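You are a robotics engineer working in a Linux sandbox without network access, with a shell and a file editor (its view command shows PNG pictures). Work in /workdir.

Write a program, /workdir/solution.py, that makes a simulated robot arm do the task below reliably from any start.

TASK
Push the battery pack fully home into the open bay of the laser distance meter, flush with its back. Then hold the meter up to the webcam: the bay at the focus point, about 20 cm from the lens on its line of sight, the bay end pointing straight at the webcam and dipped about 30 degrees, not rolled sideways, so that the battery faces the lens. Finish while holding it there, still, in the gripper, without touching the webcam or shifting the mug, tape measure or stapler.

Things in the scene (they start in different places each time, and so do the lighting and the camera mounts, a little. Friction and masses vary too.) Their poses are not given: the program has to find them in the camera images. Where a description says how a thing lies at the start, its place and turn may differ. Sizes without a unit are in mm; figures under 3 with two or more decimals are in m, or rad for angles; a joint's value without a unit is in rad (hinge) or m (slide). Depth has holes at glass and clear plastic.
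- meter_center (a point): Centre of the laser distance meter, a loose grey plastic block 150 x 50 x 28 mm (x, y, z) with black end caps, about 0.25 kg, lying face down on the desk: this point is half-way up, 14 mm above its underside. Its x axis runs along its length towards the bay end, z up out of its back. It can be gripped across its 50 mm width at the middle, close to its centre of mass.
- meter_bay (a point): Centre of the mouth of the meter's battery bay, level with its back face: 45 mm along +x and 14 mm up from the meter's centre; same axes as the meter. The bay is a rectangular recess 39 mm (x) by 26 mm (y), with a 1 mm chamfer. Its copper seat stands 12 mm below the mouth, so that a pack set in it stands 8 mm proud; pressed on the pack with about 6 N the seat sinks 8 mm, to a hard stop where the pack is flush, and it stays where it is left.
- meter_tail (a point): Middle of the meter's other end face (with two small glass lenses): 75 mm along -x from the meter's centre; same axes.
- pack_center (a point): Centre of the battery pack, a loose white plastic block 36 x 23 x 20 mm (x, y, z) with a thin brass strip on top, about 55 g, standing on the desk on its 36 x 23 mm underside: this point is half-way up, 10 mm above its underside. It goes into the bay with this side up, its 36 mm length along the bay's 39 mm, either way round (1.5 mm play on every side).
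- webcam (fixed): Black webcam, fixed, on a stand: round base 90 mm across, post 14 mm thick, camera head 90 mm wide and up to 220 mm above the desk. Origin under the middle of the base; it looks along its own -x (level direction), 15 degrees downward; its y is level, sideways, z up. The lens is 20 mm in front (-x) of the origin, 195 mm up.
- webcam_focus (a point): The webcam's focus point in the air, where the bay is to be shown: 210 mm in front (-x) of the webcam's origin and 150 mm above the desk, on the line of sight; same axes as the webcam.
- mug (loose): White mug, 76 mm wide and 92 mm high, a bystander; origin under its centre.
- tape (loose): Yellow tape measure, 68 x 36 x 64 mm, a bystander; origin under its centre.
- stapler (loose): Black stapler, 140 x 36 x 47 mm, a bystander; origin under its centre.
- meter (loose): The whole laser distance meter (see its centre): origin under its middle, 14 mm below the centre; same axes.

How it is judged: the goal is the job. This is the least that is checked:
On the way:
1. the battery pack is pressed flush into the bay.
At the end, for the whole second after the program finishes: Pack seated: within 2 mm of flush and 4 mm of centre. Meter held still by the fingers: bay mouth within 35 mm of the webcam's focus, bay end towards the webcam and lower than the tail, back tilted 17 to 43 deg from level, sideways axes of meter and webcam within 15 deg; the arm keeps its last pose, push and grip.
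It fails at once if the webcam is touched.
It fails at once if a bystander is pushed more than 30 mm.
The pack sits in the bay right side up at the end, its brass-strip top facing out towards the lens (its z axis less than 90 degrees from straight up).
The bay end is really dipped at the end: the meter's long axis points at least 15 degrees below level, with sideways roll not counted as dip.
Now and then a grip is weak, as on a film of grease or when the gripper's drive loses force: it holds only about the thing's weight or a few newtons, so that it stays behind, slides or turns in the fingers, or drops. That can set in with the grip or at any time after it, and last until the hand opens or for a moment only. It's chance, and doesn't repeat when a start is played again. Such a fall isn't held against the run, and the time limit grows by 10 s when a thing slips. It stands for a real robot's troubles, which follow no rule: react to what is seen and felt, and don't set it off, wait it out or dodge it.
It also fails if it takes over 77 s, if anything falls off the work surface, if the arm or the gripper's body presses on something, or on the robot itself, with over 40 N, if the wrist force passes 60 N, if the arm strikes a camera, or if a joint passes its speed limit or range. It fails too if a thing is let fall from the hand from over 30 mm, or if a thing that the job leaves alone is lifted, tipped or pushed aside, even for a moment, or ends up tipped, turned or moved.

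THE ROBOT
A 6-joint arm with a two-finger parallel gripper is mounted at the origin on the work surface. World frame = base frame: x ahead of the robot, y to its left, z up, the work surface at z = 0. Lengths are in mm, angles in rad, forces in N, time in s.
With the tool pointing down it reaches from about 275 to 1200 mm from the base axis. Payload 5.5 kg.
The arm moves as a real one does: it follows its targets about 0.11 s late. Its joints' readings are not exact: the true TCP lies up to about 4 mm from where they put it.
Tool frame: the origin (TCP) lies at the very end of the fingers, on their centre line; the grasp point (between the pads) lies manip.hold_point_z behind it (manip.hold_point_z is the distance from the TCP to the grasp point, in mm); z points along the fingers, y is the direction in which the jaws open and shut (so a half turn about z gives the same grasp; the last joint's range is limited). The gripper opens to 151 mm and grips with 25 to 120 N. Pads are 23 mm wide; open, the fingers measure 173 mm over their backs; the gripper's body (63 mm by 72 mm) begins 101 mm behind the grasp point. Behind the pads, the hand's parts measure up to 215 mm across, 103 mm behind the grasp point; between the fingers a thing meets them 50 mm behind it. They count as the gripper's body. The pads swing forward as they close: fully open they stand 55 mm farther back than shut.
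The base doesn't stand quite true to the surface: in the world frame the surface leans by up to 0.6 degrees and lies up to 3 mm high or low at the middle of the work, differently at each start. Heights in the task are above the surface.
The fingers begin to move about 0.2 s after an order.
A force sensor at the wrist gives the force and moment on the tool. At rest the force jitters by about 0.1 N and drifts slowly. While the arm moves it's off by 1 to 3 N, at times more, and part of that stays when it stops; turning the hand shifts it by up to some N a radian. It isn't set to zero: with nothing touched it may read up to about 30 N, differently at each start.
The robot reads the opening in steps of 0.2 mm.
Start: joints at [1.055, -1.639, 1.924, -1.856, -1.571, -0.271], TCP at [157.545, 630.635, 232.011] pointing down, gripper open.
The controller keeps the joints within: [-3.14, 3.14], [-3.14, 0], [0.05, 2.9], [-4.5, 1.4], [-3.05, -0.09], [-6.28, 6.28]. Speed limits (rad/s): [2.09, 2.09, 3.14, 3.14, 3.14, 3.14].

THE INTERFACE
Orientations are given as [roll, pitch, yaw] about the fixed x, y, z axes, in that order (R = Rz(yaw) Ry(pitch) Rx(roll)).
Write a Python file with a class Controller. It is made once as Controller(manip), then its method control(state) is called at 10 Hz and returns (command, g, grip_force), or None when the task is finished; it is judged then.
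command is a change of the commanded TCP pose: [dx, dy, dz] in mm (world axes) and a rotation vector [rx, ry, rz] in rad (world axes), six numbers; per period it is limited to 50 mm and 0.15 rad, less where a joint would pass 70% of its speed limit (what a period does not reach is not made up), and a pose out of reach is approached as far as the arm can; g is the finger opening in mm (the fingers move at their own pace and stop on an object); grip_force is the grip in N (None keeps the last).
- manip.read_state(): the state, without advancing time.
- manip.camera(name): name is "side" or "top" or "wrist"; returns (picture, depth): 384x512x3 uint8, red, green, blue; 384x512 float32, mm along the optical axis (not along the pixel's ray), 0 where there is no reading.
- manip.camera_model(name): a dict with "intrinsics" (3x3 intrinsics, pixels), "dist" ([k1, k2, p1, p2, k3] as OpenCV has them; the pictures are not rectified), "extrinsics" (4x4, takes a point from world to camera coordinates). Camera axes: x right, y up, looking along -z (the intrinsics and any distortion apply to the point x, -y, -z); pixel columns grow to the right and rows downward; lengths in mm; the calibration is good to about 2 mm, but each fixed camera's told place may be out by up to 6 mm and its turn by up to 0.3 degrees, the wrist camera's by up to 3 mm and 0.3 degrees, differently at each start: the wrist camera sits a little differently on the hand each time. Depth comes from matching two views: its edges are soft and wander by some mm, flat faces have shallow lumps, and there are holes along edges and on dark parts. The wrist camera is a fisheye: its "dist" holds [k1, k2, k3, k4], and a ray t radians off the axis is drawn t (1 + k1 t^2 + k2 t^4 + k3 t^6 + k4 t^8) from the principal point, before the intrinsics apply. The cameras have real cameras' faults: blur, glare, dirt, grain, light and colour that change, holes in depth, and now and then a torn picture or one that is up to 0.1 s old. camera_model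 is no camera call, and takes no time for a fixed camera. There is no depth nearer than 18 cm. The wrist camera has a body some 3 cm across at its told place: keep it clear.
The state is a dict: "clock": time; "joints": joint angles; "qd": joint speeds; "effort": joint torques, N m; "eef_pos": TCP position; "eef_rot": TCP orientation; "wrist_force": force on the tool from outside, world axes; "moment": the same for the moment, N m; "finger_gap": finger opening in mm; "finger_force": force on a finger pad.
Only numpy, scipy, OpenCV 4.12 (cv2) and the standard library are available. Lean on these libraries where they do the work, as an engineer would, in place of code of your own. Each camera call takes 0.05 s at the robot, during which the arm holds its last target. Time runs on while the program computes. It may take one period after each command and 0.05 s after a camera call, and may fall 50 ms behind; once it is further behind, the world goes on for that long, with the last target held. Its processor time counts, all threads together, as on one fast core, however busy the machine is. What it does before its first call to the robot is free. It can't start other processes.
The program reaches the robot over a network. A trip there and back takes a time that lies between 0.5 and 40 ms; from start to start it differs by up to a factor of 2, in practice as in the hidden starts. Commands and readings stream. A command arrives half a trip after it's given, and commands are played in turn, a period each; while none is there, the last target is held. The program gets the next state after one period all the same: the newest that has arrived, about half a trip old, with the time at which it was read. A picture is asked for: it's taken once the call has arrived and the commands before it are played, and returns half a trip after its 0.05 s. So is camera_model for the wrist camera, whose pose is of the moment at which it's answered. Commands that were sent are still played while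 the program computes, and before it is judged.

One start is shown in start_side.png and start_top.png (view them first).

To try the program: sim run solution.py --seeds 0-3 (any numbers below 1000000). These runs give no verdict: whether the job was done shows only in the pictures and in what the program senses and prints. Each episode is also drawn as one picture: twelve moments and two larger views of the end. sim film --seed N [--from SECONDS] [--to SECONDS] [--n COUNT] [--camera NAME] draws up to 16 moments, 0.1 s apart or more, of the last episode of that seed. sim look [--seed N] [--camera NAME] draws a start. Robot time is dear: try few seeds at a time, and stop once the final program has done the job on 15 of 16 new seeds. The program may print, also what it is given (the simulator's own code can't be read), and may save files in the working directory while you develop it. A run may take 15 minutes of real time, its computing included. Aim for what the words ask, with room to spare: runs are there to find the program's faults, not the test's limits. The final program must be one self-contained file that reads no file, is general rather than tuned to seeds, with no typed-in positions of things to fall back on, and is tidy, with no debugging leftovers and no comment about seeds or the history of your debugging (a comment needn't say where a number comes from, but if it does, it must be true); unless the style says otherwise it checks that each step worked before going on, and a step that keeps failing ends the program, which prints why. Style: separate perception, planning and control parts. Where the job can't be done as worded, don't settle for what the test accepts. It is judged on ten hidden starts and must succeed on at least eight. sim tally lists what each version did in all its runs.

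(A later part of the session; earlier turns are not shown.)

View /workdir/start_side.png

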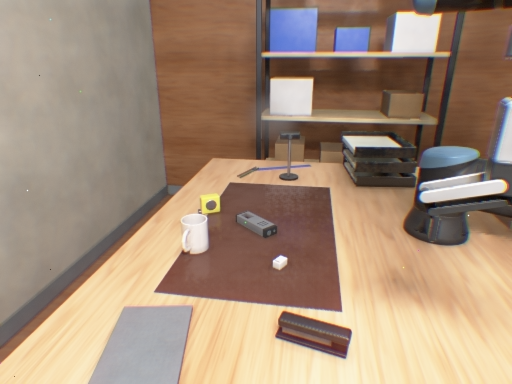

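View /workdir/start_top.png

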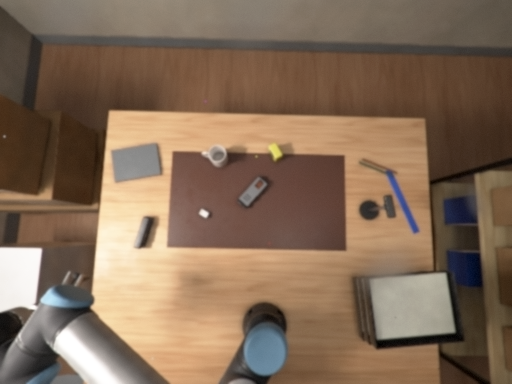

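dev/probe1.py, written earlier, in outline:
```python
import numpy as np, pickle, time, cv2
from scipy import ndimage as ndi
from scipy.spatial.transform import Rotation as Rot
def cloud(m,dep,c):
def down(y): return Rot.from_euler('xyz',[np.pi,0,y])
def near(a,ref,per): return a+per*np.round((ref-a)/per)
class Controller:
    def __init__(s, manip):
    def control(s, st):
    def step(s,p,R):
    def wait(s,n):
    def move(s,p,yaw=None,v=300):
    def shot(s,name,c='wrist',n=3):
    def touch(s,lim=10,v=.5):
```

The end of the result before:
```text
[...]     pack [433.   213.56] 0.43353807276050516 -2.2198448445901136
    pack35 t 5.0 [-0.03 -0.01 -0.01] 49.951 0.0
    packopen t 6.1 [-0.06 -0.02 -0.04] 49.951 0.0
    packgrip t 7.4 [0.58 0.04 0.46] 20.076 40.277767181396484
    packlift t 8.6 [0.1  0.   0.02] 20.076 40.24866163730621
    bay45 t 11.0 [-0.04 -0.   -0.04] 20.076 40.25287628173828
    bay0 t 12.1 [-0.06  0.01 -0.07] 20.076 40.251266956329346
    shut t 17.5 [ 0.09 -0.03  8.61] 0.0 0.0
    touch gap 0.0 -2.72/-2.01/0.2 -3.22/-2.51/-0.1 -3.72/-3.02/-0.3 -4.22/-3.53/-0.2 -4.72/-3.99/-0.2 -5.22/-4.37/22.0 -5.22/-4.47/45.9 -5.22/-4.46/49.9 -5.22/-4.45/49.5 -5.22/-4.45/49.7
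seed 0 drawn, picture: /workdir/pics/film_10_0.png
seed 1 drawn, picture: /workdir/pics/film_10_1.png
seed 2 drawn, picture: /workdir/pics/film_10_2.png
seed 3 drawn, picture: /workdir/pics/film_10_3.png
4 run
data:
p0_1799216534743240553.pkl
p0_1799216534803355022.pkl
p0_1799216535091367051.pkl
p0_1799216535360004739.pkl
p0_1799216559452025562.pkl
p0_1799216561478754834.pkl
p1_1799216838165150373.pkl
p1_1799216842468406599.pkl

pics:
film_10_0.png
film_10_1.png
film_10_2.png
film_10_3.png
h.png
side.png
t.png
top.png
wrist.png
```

```bash
cd /workdir; cat > dev/v1.py <<'E'
import pickle,glob,cv2,numpy as np,sys
fs=sorted(glob.glob('data/p1_*'))
for j,f in enumerate(fs):
    L=pickle.load(open(f,'rb'));S=L['shots']
    ims=[]
    for n in ('pack60','pack35','packopen','packgrip','packlift','bay45','bay0','shut','meter'):
        im=S[n]['fr'][1][0][...,::-1][110:260,165:365]
        im=cv2.resize(im,None,fx=3,fy=3,interpolation=cv2.INTER_CUBIC);cv2.putText(im,n,(5,20),0,.7,(0,255,0),2);ims.append(im)
    cv2.imwrite(f'pics/a{j}.png',np.vstack([np.hstack(ims[i:i+3]) for i in (0,3,6)]))
    cv2.imwrite(f'pics/b{j}.png',np.hstack([cv2.resize(S[n]['fr'][1][0][...,::-1],None,fx=1.8,fy=1.8,interpolation=cv2.INTER_CUBIC) for n in ('cam','cam2')]))
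E
python3 dev/v1.py
```

View /workdir/pics/a0.png

View /workdir/pics/a1.png

View /workdir/pics/b0.png

View /workdir/pics/film_10_0.png

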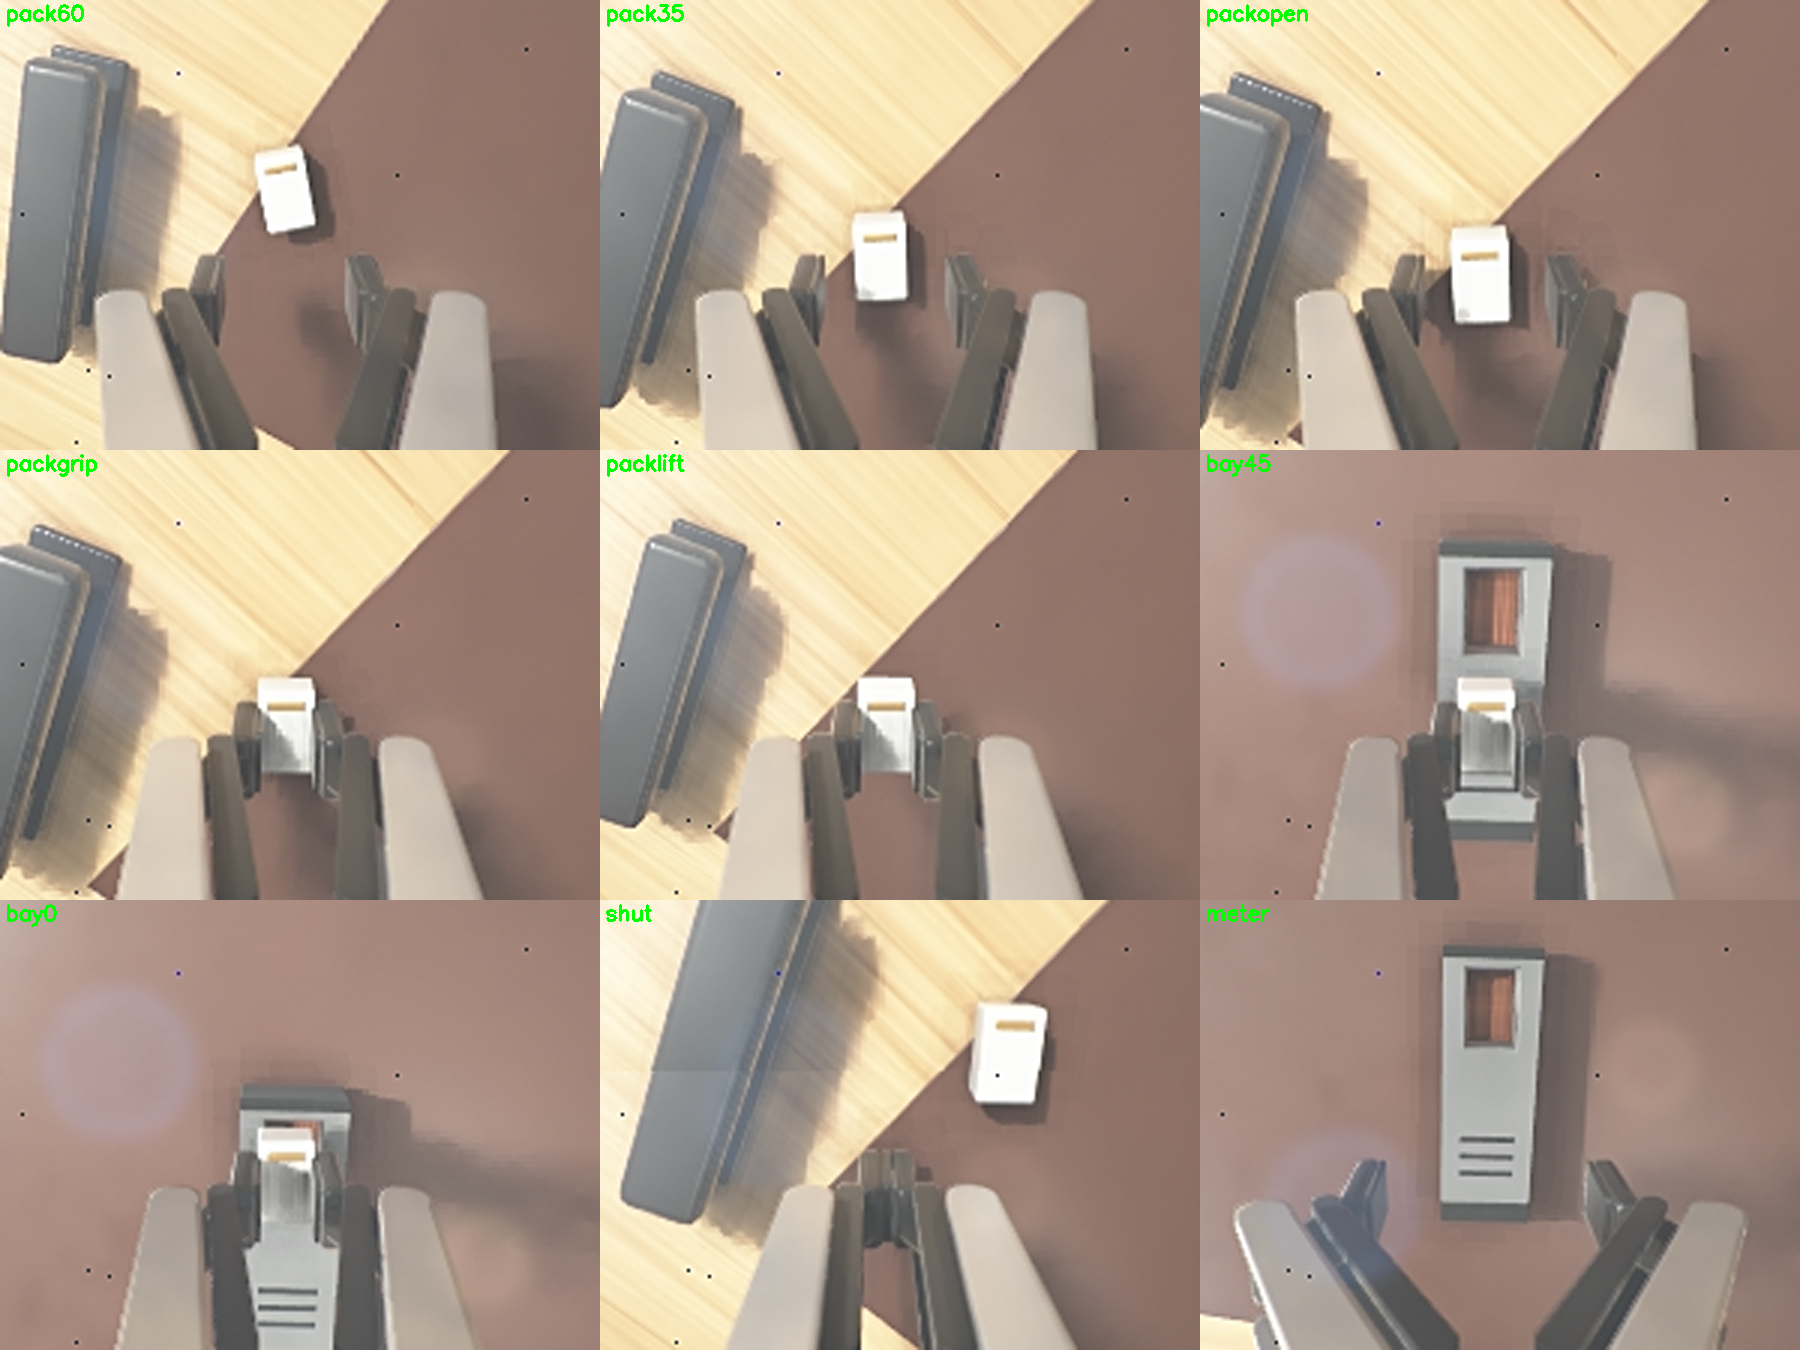

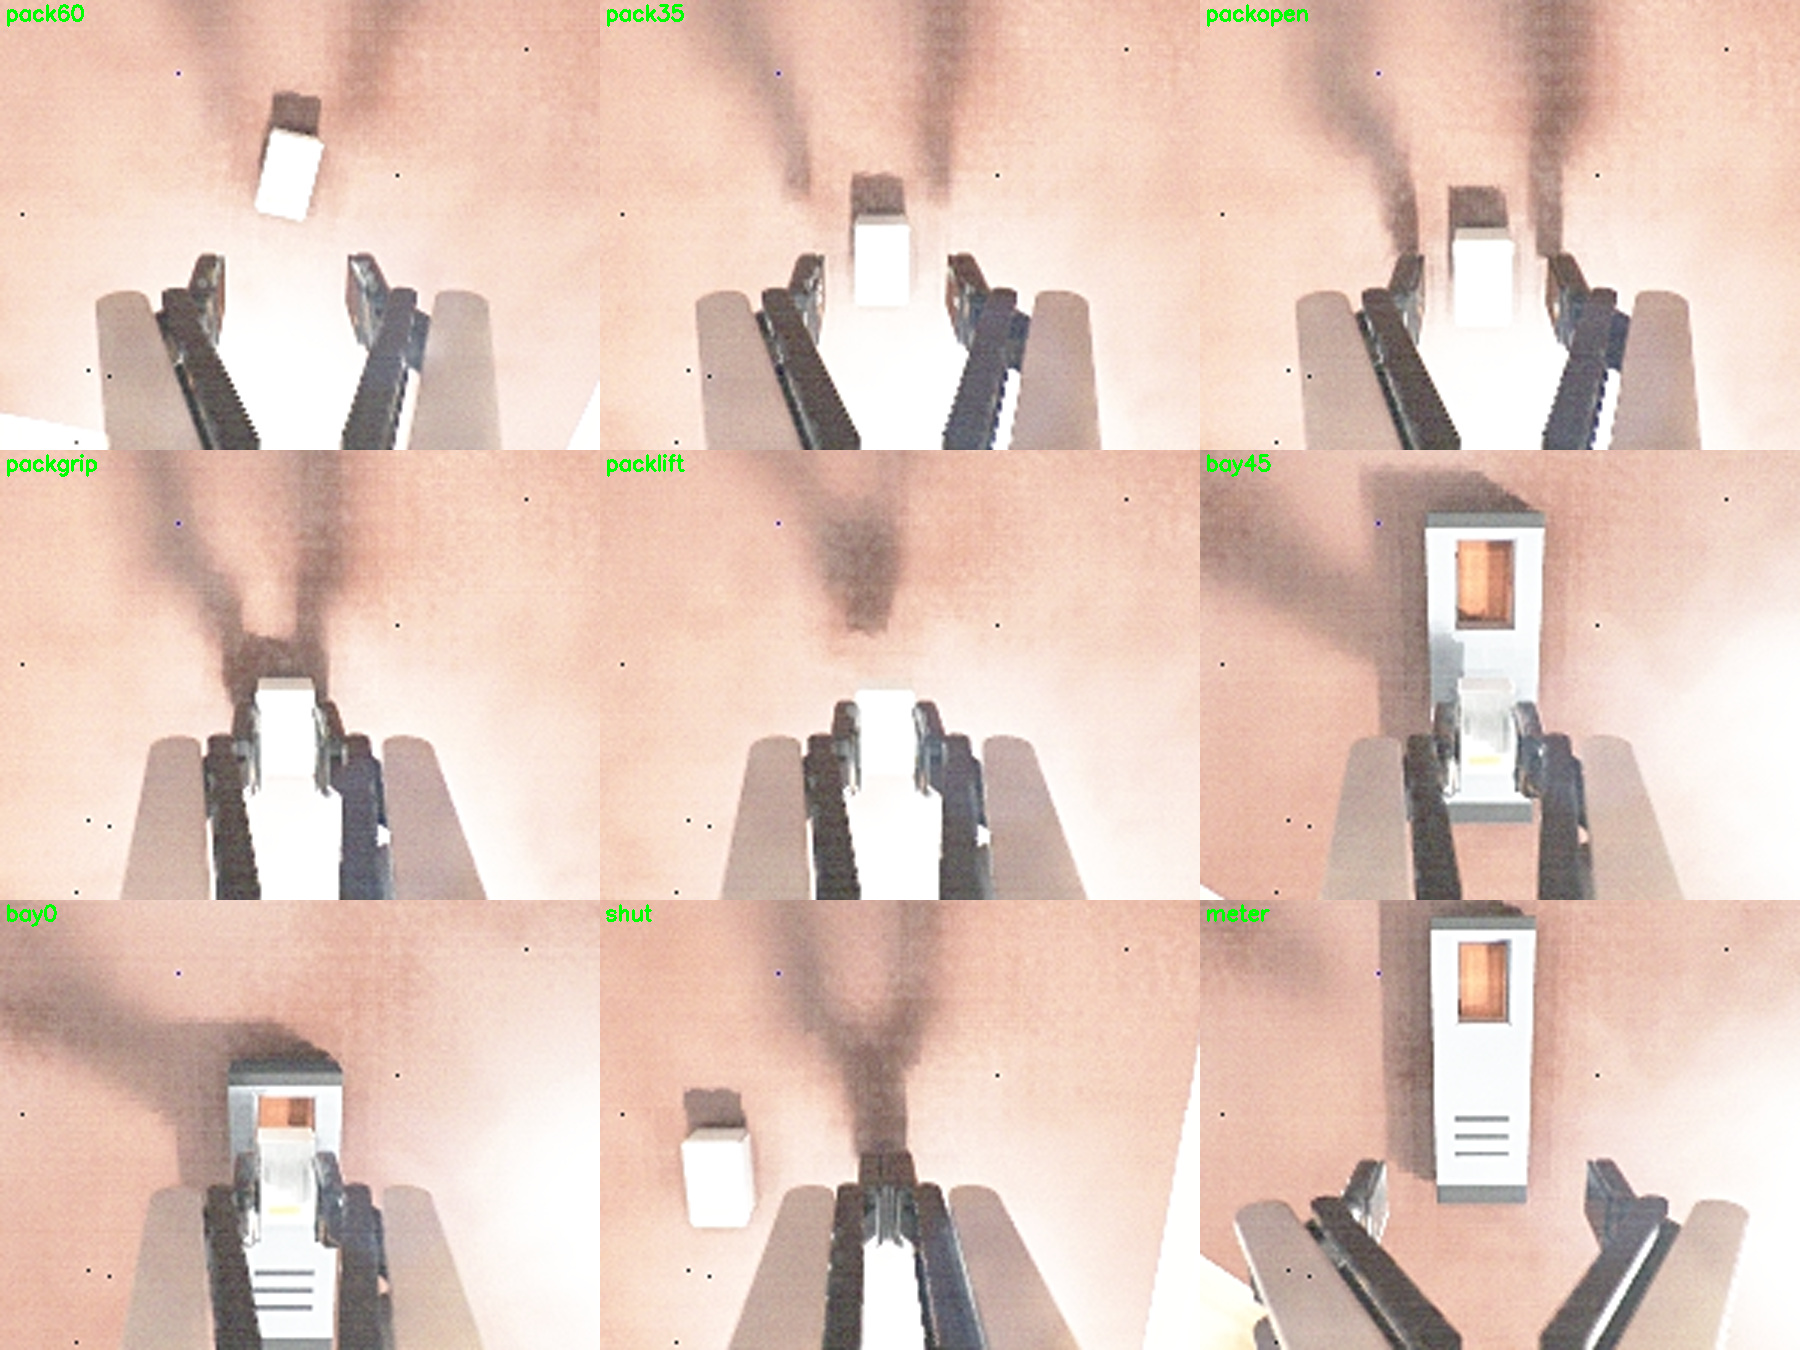

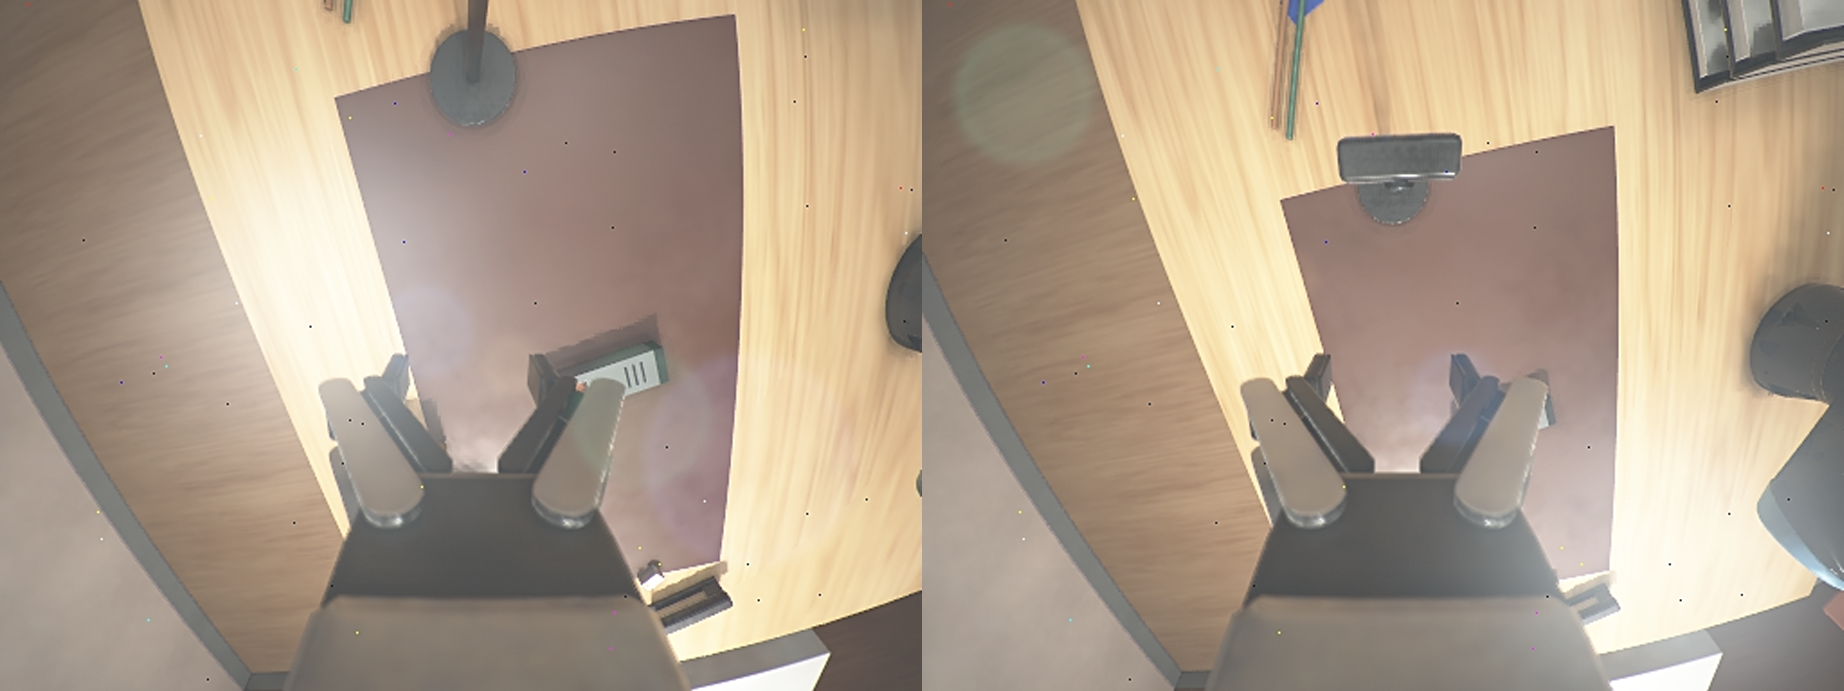

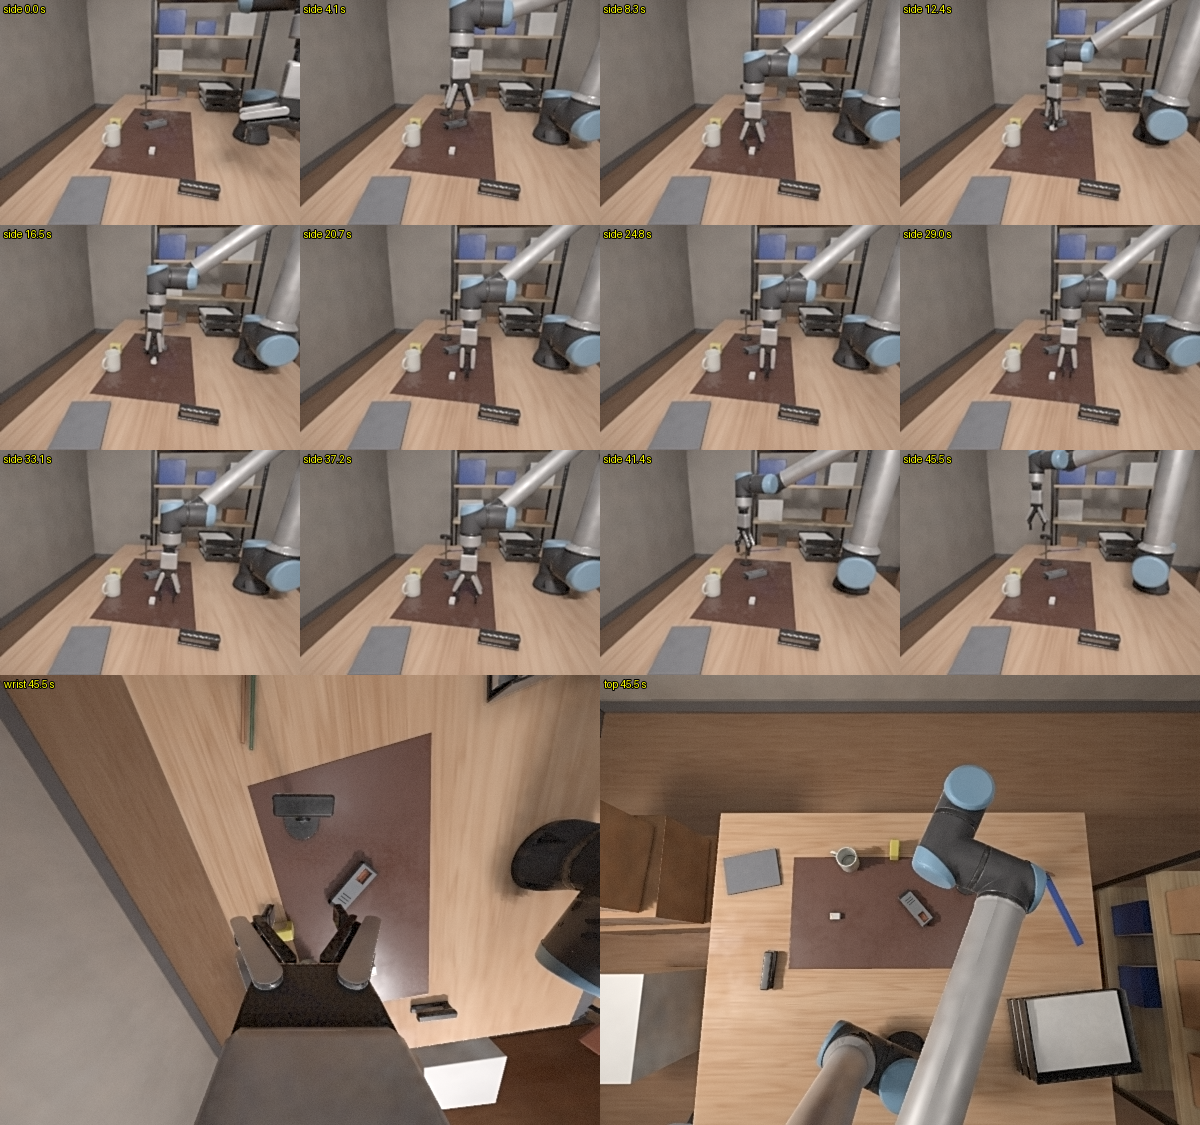

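```bash
cd /workdir; cat > dev/v2.py <<'E'
import pickle,glob,cv2,numpy as np,sys
sys.path.insert(0,'dev')
from probe1 import cloud
fs=sorted(glob.glob('data/p1_*'))
for j,f in enumerate(fs):
    L=pickle.load(open(f,'rb'));S=L['shots']
    ims=[]
    for n,lo,hi in (('pack60',-5,35),('pack35',-5,35),('packopen',-5,35),('packgrip',-5,35),('packlift',40,80),('bay45',0,80),('bay0',0,80),('cam2',170,240),('meter',-5,35)):
        P,ok=cloud(S[n]['m'],S[n]['fr'][1][1],'wrist')
        im=cv2.applyColorMap(np.clip((P[...,2]-lo)*255/(hi-lo),0,255).astype(np.uint8),cv2.COLORMAP_TURBO);im[~ok]=0
        im=im[110:260,165:365] if n!='cam2' else im[30:180,165:365]
        im=cv2.resize(im,None,fx=3,fy=3,interpolation=cv2.INTER_NEAREST);cv2.putText(im,n,(5,20),0,.7,(255,255,255),2);ims.append(im)
    cv2.imwrite(f'pics/a{j}.png',np.vstack([np.hstack(ims[i:i+3]) for i in (0,3,6)]))
    st=L['st']
    if j==0:
        for s in st[40:135]: print('%.2f'%s['clock'],s['eef_pos'],s['wrist_force'],s['moment'],round(s['finger_gap'],1),round(s['finger_force'],1))
E
python3 dev/v2.py
```

View /workdir/pics/a1.png

```text
4.83 [452.9  425.69  34.96] [ 0.04 -1.78 -5.47] [ 0.09  0.06 -0.02] 50.0 0.0
4.93 [453.01 425.73  33.46] [-0.56 -2.05 -5.49] [ 0.09  0.06 -0.03] 50.0 0.0
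5.03 [453.04 425.73  29.21] [-1.05 -1.8  -6.47] [ 0.09  0.07 -0.03] 50.0 0.0
5.13 [453.   425.69  23.17] [-0.7  -2.39 -6.42] [ 0.09  0.05 -0.03] 50.0 0.0
5.23 [452.86 425.66  17.28] [-0.41 -1.85 -6.94] [ 0.08  0.05 -0.03] 50.0 0.0
5.33 [452.77 425.56  13.64] [-0.51 -1.96 -6.99] [ 0.09  0.06 -0.03] 50.0 0.0
5.43 [452.77 425.58  12.54] [-0.66 -1.68 -5.99] [ 0.09  0.06 -0.03] 50.0 0.0
5.53 [452.88 425.65  12.45] [-0.74 -1.87 -5.9 ] [ 0.1   0.05 -0.03] 50.0 0.0
5.91 [452.92 425.64  12.46] [-0.49 -1.72 -5.93] [ 0.08  0.06 -0.02] 50.0 0.0
6.01 [452.95 425.62  12.45] [-0.71 -1.89 -5.82] [ 0.09  0.05 -0.03] 50.0 0.0
6.11 [452.89 425.65  12.43] [-0.66 -1.9  -6.09] [ 0.09  0.05 -0.02] 41.1 0.0
6.21 [452.91 425.64  12.46] [-0.74 -1.68 -5.89] [ 0.15  0.08 -0.02] 25.1 0.0
6.31 [453.35 425.87  12.9 ] [-1.32 -2.4   0.4 ] [-0.07  0.38 -0.02] 20.1 41.0
6.41 [453.34 425.92  12.93] [-1.16 -2.71  0.39] [-0.07  0.37 -0.02] 20.1 41.0
6.51 [453.37 425.89  12.91] [-1.22 -2.48  0.63] [-0.07  0.37 -0.02] 20.1 41.0
6.61 [453.36 425.9   12.91] [-1.06 -2.61  0.32] [-0.07  0.36 -0.02] 20.1 41.0
6.71 [453.36 425.87  12.92] [-1.03 -2.67  0.46] [-0.07  0.35 -0.03] 20.1 41.0
6.81 [453.37 425.89  12.93] [-1.08 -2.85  0.56] [-0.08  0.36 -0.02] 20.1 41.0
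7.19 [453.27 425.88  13.01] [ 0.47 -1.84 -6.33] [ 0.16 -0.08 -0.02] 20.1 40.2
7.29 [452.72 425.54  14.82] [-0.76 -2.33 -7.75] [ 0.09  0.07 -0.03] 20.1 40.2
7.39 [452.64 425.49  21.4 ] [-0.89 -1.89 -8.01] [ 0.1   0.07 -0.02] 20.1 40.2
7.49 [452.78 425.55  31.54] [-0.14 -1.9  -7.03] [ 0.1   0.07 -0.03] 20.1 40.2
7.59 [452.89 425.62  42.77] [-0.05 -2.2  -5.84] [ 0.1   0.06 -0.02] 20.1 40.2
7.69 [453.04 425.74  52.52] [-0.69 -2.09 -6.16] [ 0.1   0.06 -0.03] 20.1 40.2
7.79 [453.07 425.77  58.17] [-0.79 -1.6  -6.18] [ 0.1   0.06 -0.02] 20.1 40.2
7.89 [453.04 425.75  59.86] [-0.51 -2.32 -6.96] [ 0.1   0.06 -0.02] 20.1 40.2
7.99 [452.91 425.65  59.99] [-0.65 -2.05 -7.08] [ 0.09  0.07 -0.03] 20.1 40.2
8.38 [452.91 425.5   59.97] [-0.6  -1.69 -7.08] [ 0.14  0.06 -0.02] 20.1 40.2
8.47 [453.09 424.12  60.  ] [ 0.01 -1.56 -6.72] [ 0.24  0.08 -0.02] 20.1 40.2
8.57 [453.75 419.76  59.99] [-0.43 -1.36 -7.66] [ 0.25  0.09 -0.02] 20.1 40.2
8.68 [454.93 411.86  59.98] [-0.31 -0.54 -6.73] [ 0.23  0.08 -0.01] 20.1 40.2
8.78 [456.59 400.74  59.99] [-0.64 -1.72 -7.03] [ 0.22  0.08 -0.02] 20.1 40.2
8.88 [458.65 386.7   59.96] [-0.46 -1.71 -7.29] [ 0.21  0.08 -0.02] 20.1 40.2
8.97 [461.19 370.06  60.  ] [-0.5  -1.77 -6.75] [ 0.19  0.07 -0.02] 20.1 40.2
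9.07 [463.98 351.22  59.99] [-1.1  -2.   -6.91] [ 0.18  0.07 -0.02] 20.1 40.2
9.18 [467.11 330.5   60.02] [-0.31 -1.24 -7.77] [ 0.17  0.06 -0.02] 20.1 40.2
9.28 [470.45 308.24  60.04] [-0.31 -2.02 -7.67] [ 0.16  0.06 -0.02] 20.1 40.2
9.38 [473.92 284.78  60.02] [-0.44 -1.93 -6.4 ] [ 0.14  0.06 -0.03] 20.1 40.2
9.47 [477.5  260.51  60.01] [ 0.23 -1.67 -7.01] [ 0.13  0.06 -0.02] 20.1 40.2
9.57 [481.22 235.76  60.04] [ 0.16 -2.98 -7.61] [ 0.11  0.06 -0.02] 20.1 40.2
9.68 [484.93 210.85  60.03] [-0.38 -1.92 -6.66] [ 0.1   0.04 -0.02] 20.1 40.2
9.78 [488.55 186.15  60.01] [-0.81 -3.05 -7.25] [ 0.08  0.03 -0.02] 20.1 40.2
9.88 [492.11 162.01  60.  ] [-1.22 -1.78 -7.28] [ 0.07  0.03 -0.02] 20.1 40.2
9.97 [495.52 138.76  60.  ] [-0.43 -3.09 -5.99] [ 0.05  0.03 -0.02] 20.1 40.2
10.07 [498.79 116.76  60.03] [-0.84 -2.98 -6.5 ] [ 0.04  0.02 -0.02] 20.1 40.2
10.18 [501.76  96.34  60.01] [-0.79 -2.46 -6.72] [ 0.03  0.01 -0.02] 20.1 40.2
10.28 [504.43  77.87  59.99] [-0.64 -3.09 -7.13] [ 0.01  0.01 -0.02] 20.1 40.2
10.38 [506.8   61.68  60.  ] [-1.49 -2.89 -6.64] [-0.   -0.   -0.02] 20.1 40.2
10.47 [508.76  48.12  59.99] [-1.21 -2.82 -7.36] [-0.02 -0.   -0.02] 20.1 40.2
10.57 [510.3   37.5   59.99] [-0.62 -2.5  -7.45] [-0.03 -0.01 -0.02] 20.1 40.2
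10.68 [511.35  30.25  59.99] [-0.24 -2.3  -7.19] [-0.06 -0.01 -0.02] 20.1 40.2
10.78 [511.89  26.63  60.  ] [-0.66 -2.42 -6.86] [ 0.01 -0.01 -0.01] 20.1 40.2
10.88 [511.98  25.56  59.97] [-1.16 -2.34 -6.97] [ 0.09  0.   -0.02] 20.1 40.2
10.97 [512.01  25.41  59.97] [-0.73 -2.21 -6.81] [ 0.12  0.01 -0.02] 20.1 40.2
11.36 [512.15  25.52  59.97] [-1.71 -2.43 -6.99] [ 0.12  0.11 -0.02] 20.1 40.2
11.46 [514.32  25.88  59.5 ] [-2.01 -2.08 -6.68] [ 0.08  0.19 -0.03] 20.1 40.2
11.56 [520.57  26.94  58.48] [-1.53 -2.21 -6.72] [ 0.09  0.14 -0.02] 20.1 40.2
11.66 [529.97  28.58  56.8 ] [-1.21 -1.85 -6.9 ] [ 0.11  0.05 -0.01] 20.1 40.2
11.76 [540.34  30.39  54.94] [-0.15 -1.35 -6.55] [ 0.14 -0.06 -0.02] 20.1 40.2
11.86 [549.29  31.97  53.3 ] [ 0.12 -2.25 -6.99] [ 0.14 -0.18 -0.02] 20.1 40.2
11.96 [554.48  32.87  52.37] [-0.11 -1.75 -6.49] [ 0.15 -0.15 -0.02] 20.1 40.2
12.06 [556.01  33.18  51.98] [-0.75 -2.22 -7.16] [ 0.13 -0.03 -0.01] 20.1 40.2
12.16 [556.25  33.27  51.95] [-0.89 -2.1  -7.1 ] [ 0.12  0.   -0.02] 20.1 40.2
12.53 [556.28  33.36  51.97] [-0.89 -2.62 -7.13] [ 0.05 -0.   -0.01] 20.1 40.2
12.63 [555.98  34.67  52.05] [-0.84 -3.47 -6.78] [-0.02 -0.01 -0.02] 20.1 40.2
12.73 [554.84  39.02  52.1 ] [-0.06 -3.15 -6.83] [-0.04 -0.02 -0.01] 20.1 40.2
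12.83 [552.8   46.75  52.23] [-0.51 -2.26 -6.38] [-0.03 -0.03 -0.03] 20.1 40.2
12.93 [550.    57.6   52.52] [-0.81 -2.91 -6.89] [-0.   -0.01 -0.02] 20.1 40.2
13.03 [546.39  71.42  52.77] [-0.8  -2.63 -6.95] [ 0.01 -0.01 -0.02] 20.1 40.3
13.13 [542.1   87.7   53.07] [-0.52 -2.22 -6.73] [ 0.02  0.   -0.03] 20.1 40.3
13.23 [537.3  106.18  53.5 ] [-0.24 -2.37 -6.98] [ 0.04  0.01 -0.02] 20.1 40.3
13.33 [531.94 126.52  53.88] [-0.62 -2.08 -7.61] [ 0.05  0.02 -0.03] 20.1 40.3
13.43 [526.25 148.35  54.36] [-0.91 -1.79 -7.45] [ 0.06  0.02 -0.02] 20.1 40.3
13.53 [520.17 171.37  54.78] [-0.63 -1.6  -7.05] [ 0.08  0.03 -0.02] 20.1 40.3
13.63 [513.92 195.13  55.29] [-0.81 -3.14 -6.46] [ 0.08  0.04 -0.02] 20.1 40.3
13.73 [507.55 219.42  55.79] [-0.74 -2.43 -7.18] [ 0.1   0.05 -0.01] 20.1 40.3
13.83 [501.11 243.82  56.32] [-0.85 -2.8  -6.67] [ 0.12  0.05 -0.02] 20.1 40.3
13.93 [494.68 268.03  56.77] [-0.16 -1.68 -6.81] [ 0.13  0.06 -0.02] 20.1 40.3
14.03 [488.41 291.71  57.25] [-0.52 -2.44 -7.03] [ 0.15  0.06 -0.02] 20.1 40.3
14.13 [482.43 314.5   57.76] [ 0.02 -1.43 -6.17] [ 0.15  0.07 -0.02] 20.1 40.3
14.23 [476.7  336.08  58.19] [-1.2  -1.55 -7.14] [ 0.16  0.08 -0.02] 20.1 40.3
14.33 [471.35 356.09  58.57] [-0.15 -0.77 -7.38] [ 0.18  0.08 -0.02] 20.1 40.3
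14.43 [466.56 374.22  58.95] [-0.78 -2.31 -7.23] [ 0.19  0.08 -0.02] 20.1 40.3
14.53 [462.33 390.1   59.31] [-1.44 -1.78 -8.05] [ 0.21  0.08 -0.02] 20.1 40.3
14.63 [458.77 403.4   59.53] [-1.1  -1.06 -6.39] [ 0.23  0.08 -0.02] 20.1 40.3
14.73 [456.02 413.78  59.73] [-0.87 -1.08 -6.42] [ 0.24  0.1  -0.02] 20.1 40.3
14.83 [454.11 420.86  59.9 ] [-1.01 -1.15 -6.85] [ 0.25  0.1  -0.03] 20.1 40.3
14.93 [453.17 424.46  59.83] [-0.79 -1.36 -6.68] [ 0.21  0.09 -0.02] 20.1 40.3
15.03 [453.05 425.59  57.63] [-0.76 -2.23 -5.6 ] [ 0.12  0.07 -0.03] 20.1 40.3
15.13 [453.07 425.75  51.14] [-0.56 -1.88 -5.45] [ 0.09  0.06 -0.03] 20.1 40.3
15.23 [453.03 425.73  41.21] [-0.4  -1.97 -6.34] [ 0.09  0.06 -0.02] 20.1 40.3
15.33 [452.89 425.66  30.13] [-0.87 -1.41 -6.61] [ 0.09  0.06 -0.03] 20.1 40.3
15.43 [452.75 425.58  20.72] [-0.57 -2.04 -7.51] [ 0.08  0.05 -0.03] 20.1 40.3
15.53 [452.62 425.51  15.15] [-0.8  -2.09 -7.93] [ 0.08  0.06 -0.02] 20.1 40.3
15.63 [452.7  425.5   13.53] [-0.7  -1.73 -6.97] [ 0.09  0.06 -0.03] 20.1 40.3
```

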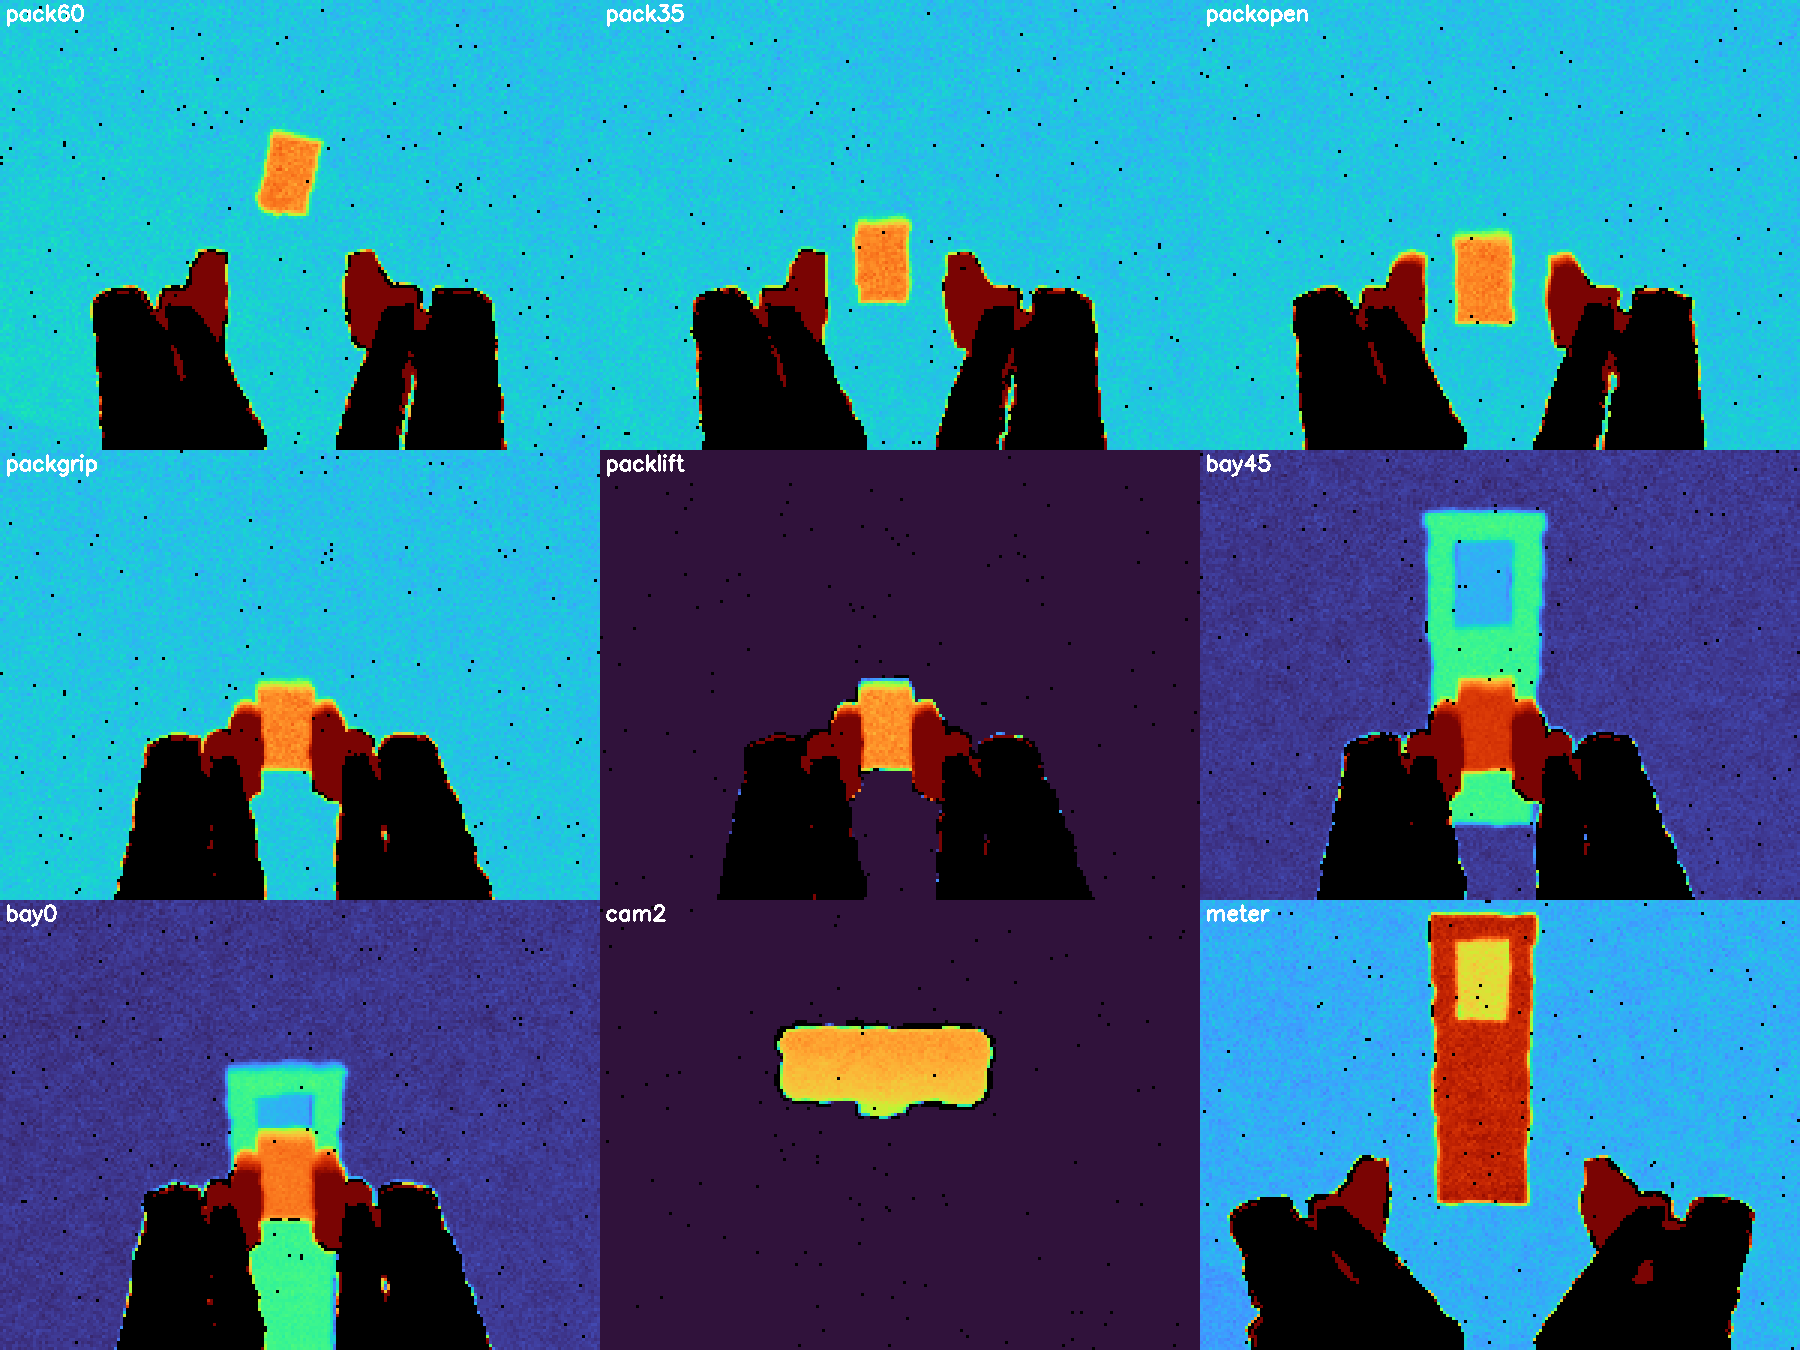

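```bash
cd /workdir; cat > dev/v3.py <<'E'
import pickle,glob,cv2,numpy as np,sys
sys.path.insert(0,'dev')
from probe1 import cloud
from scipy.spatial.transform import Rotation as Rot
np.set_printoptions(precision=1,suppress=True,linewidth=250)
fs=sorted(glob.glob('data/p1_*'))
rows=[]
for j,f in enumerate(fs):
    L=pickle.load(open(f,'rb'));S=L['shots']
    s=S['bay45'];R=Rot.from_euler('xyz',s['st']['eef_rot']).as_matrix()
    row=[]
    for k in range(3):
        P,ok=cloud(s['m'],s['fr'][k][1],'wrist');Q=(P-s['st']['eef_pos'])@R
        if k==0:
            print('col x',Q[186:218,260,0]);
        print('col z',Q[186:218,260,2])
        im=s['fr'][k][0][110:240,230:295,::-1];im=cv2.resize(im,None,fx=6,fy=6,interpolation=cv2.INTER_CUBIC)
        z=np.where(ok,Q[...,2],np.nan)[110:240,230:295]
        from scipy import ndimage as ndi
        idx=ndi.distance_transform_edt(np.isnan(z),return_distances=False,return_indices=True);z=z[tuple(idx)]
        z=cv2.resize(z,None,fx=6,fy=6,interpolation=cv2.INTER_LINEAR)
        top=np.median(Q[175:180,255:265,2])
        for lv,c in ((top+6,(0,255,0)),(top-10,(0,0,255)),(top-45,(255,0,0))):
            cs,_=cv2.findContours((z<lv).astype(np.uint8),cv2.RETR_LIST,cv2.CHAIN_APPROX_NONE);cv2.drawContours(im,cs,-1,c,1)
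        row.append(im)
    rows.append(np.hstack(row))
    print('row z',Q[150,236:288,2])
    print('row z',Q[188,244:278,2]);print('row z',Q[197,238:284,2])
    for n in ('pack60','pack35','packopen','meter'):
        s=S[n];P,ok=cloud(s['m'],s['fr'][1][1],'wrist');z=P[110:215,230:295,2][ok[110:215,230:295]]
        z0=np.median(z[z<12]);print(n,'desk %.2f'%z0,'top %.2f'%(np.median(z[(z>z0+17)&(z<z0+31)])-z0))
cv2.imwrite('pics/t.png',np.vstack(rows))
E
python3 dev/v3.py
```

View /workdir/pics/t.png

```text
col x [ 16.1  17.3  17.5  16.6  16.2  15.7  14.8  13.1  12.   11.    9.5   7.9   7.    5.8   4.    3.    1.6   0.3  -0.7  -2.6  -3.5  -4.6  -6.4  -7.7  -9.2 -10.6 -11.5 -13.2 -14.6 -16.5 -22.2 -36.1]
col z [  9.2   1.3  -3.1  -4.3  -6.8  -9.1 -10.1  -9.   -9.3 -10.1  -9.5  -8.7  -9.7  -9.9  -8.8  -9.5  -9.2  -9.2  -9.9  -8.8  -9.7 -10.3  -9.2  -9.4  -9.   -9.   -9.8  -9.2  -9.2  -8.    0.6  25.1]
col z [  12.8    2.7   -2.5   -3.1   -7.6   -8.3   -9.7   -8.7  -10.6   -9.8   -9.1  -10.2   -9.7   -8.7   -8.3   -8.8   -8.7   -9.3   -9.5   -8.6   -8.8   -9.    -9.8   -9.9   -9.8   -9.7  -10.5   -8.5  -10.4   -9.5   -5.8 -223.3]
col z [ 10.5   3.2  -1.9  -4.9  -8.9 -10.   -9.8 -10.8 -10.   -9.2  -9.6  -9.4 -10.2  -9.5  -9.2  -9.9  -9.6  -9.6  -8.4 -10.5  -8.6  -9.1  -9.7  -9.2 -10.1  -9.7 -10.6  -9.9  -9.2 -11.1  -6.4   9.5]
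row z [58.1 59.7 58.3 57.9 59.5 58.9 58.  58.3 47.8 33.6 32.5 32.5 31.8 30.7 31.5 31.5 32.1 34.5 40.8 42.5 45.3 43.8 44.8 43.7 44.5 43.7 44.3 43.7 43.6 42.2 42.4 43.4 43.8 41.9 42.9 40.8 40.2 33.6 32.3 33.  31.5 31.9 32.2 31.1 32.6 35.6 48.5 56.8 58.6
 57.3 57.9 59.5]
row z [35.8 32.1 32.6 31.9 31.9 29.8 22.2  3.2  1.1 -0.7 -1.1 -1.1 -0.6 -1.  -1.3  0.8 -1.9 -2.2 -3.8 -3.1 -3.5 -3.1 -2.5 -2.9 -1.6  9.8 27.7 32.3 30.8 32.2 32.1 31.8 32.2 32.8]
row z [ 58.4  57.7  58.8  57.9  39.1  -5.9 -14.8 -15.2 -16.5 -16.  -14.4 -15.6 -15.4 -13.8 -10.5  -9.3 -10.1  -9.3  -9.9 -10.  -10.2  -9.5  -9.4  -9.2  -9.9  -8.9 -10.   -9.5 -10.4 -11.3 -11.2 -13.8 -14.5 -16.  -15.8 -15.3 -17.5 -15.4  -7.2  11.2  35.5
  55.   58.1  58.5  58.5  59.8]
pack60 desk 3.47 top 19.19
pack35 desk 3.25 top 19.28
packopen desk 3.06 top 19.52
meter desk 1.54 top 26.51
col x [ 16.9  17.2  17.   17.   16.2  15.5  14.5  13.2  12.   10.3   9.3   8.1   6.7   5.6   3.8   3.1   1.7   0.1  -1.2  -2.5  -3.7  -4.8  -6.2  -7.6  -9.4 -10.4 -12.  -13.9 -14.2 -16.3 -22.  -34. ]
col z [  6.9   1.8  -1.4  -5.4  -6.9  -8.5  -9.2  -9.1  -9.5  -8.2  -9.   -9.3  -8.8  -9.6  -8.1  -9.6  -9.5  -8.8  -8.8  -8.9  -9.3  -9.8  -9.7  -9.4  -8.6  -9.4  -8.9  -7.8 -10.   -8.5   0.1  21.1]
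col z [ 12.4   5.8   0.5  -2.2  -6.4  -8.2  -8.4  -9.8 -10.5 -10.7  -9.3  -8.6  -8.6  -8.9  -8.5  -9.6  -7.8  -9.8  -8.9 -11.1  -9.   -8.6 -10.1  -8.8  -9.9  -9.4  -9.1  -9.8  -9.9  -9.   -4.   22.3]
col z [ 11.3   3.6  -0.4  -4.5  -6.4  -8.8  -8.9  -9.4  -9.9  -8.6  -9.9  -9.7  -9.5 -10.3  -9.1  -9.   -9.   -9.1  -9.9  -8.6 -10.1  -8.7  -9.2  -8.2  -9.9  -8.3  -8.6  -8.9  -9.4  -8.    0.3  19.5]
row z [56.4 55.2 56.5 56.1 48.  32.3 29.  29.9 28.7 28.9 29.8 28.7 31.8 38.1 45.  40.1 40.8 41.4 41.9 41.8 41.  40.2 40.5 41.3 41.  41.2 41.2 40.2 40.9 40.9 41.7 44.5 44.  36.1 30.1 28.  29.6 29.9 28.7 29.2 28.6 29.1 32.9 44.1 51.9 55.3 56.6 55.4 56.3
 56.2 55.2 56.6]
row z [  28.3   29.2   29.    28.9   29.5   27.8   15.2    1.7   -1.3   -1.2   -1.4   -2.2   -3.    -1.8   -2.     0.1   -0.4   -0.2    0.8   -1.  -223.3   -1.4   -1.    -2.9    0.6   13.4   27.    30.    28.8   27.8   28.8   29.4   31.7   42.6]
row z [  56.3   56.6   55.2   53.5   34.7    3.7  -13.4  -16.7  -15.6  -16.   -15.9  -14.6  -15.1  -13.2   -9.7   -9.1   -9.    -9.5   -8.9   -8.5   -9.5   -9.3   -9.7   -9.    -9.5   -8.6   -9.5   -9.    -9.4  -10.7  -11.   -12.4  -13.5  -14.7  -16.5
  -17.3  -17.7  -19.3  -17.5  -10.6 -223.3   52.7   54.5   55.5   56.6   55.5]
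pack60 desk 6.00 top 18.85
pack35 desk 5.72 top 19.09
packopen desk 5.71 top 19.19
meter desk 4.40 top 26.66
```

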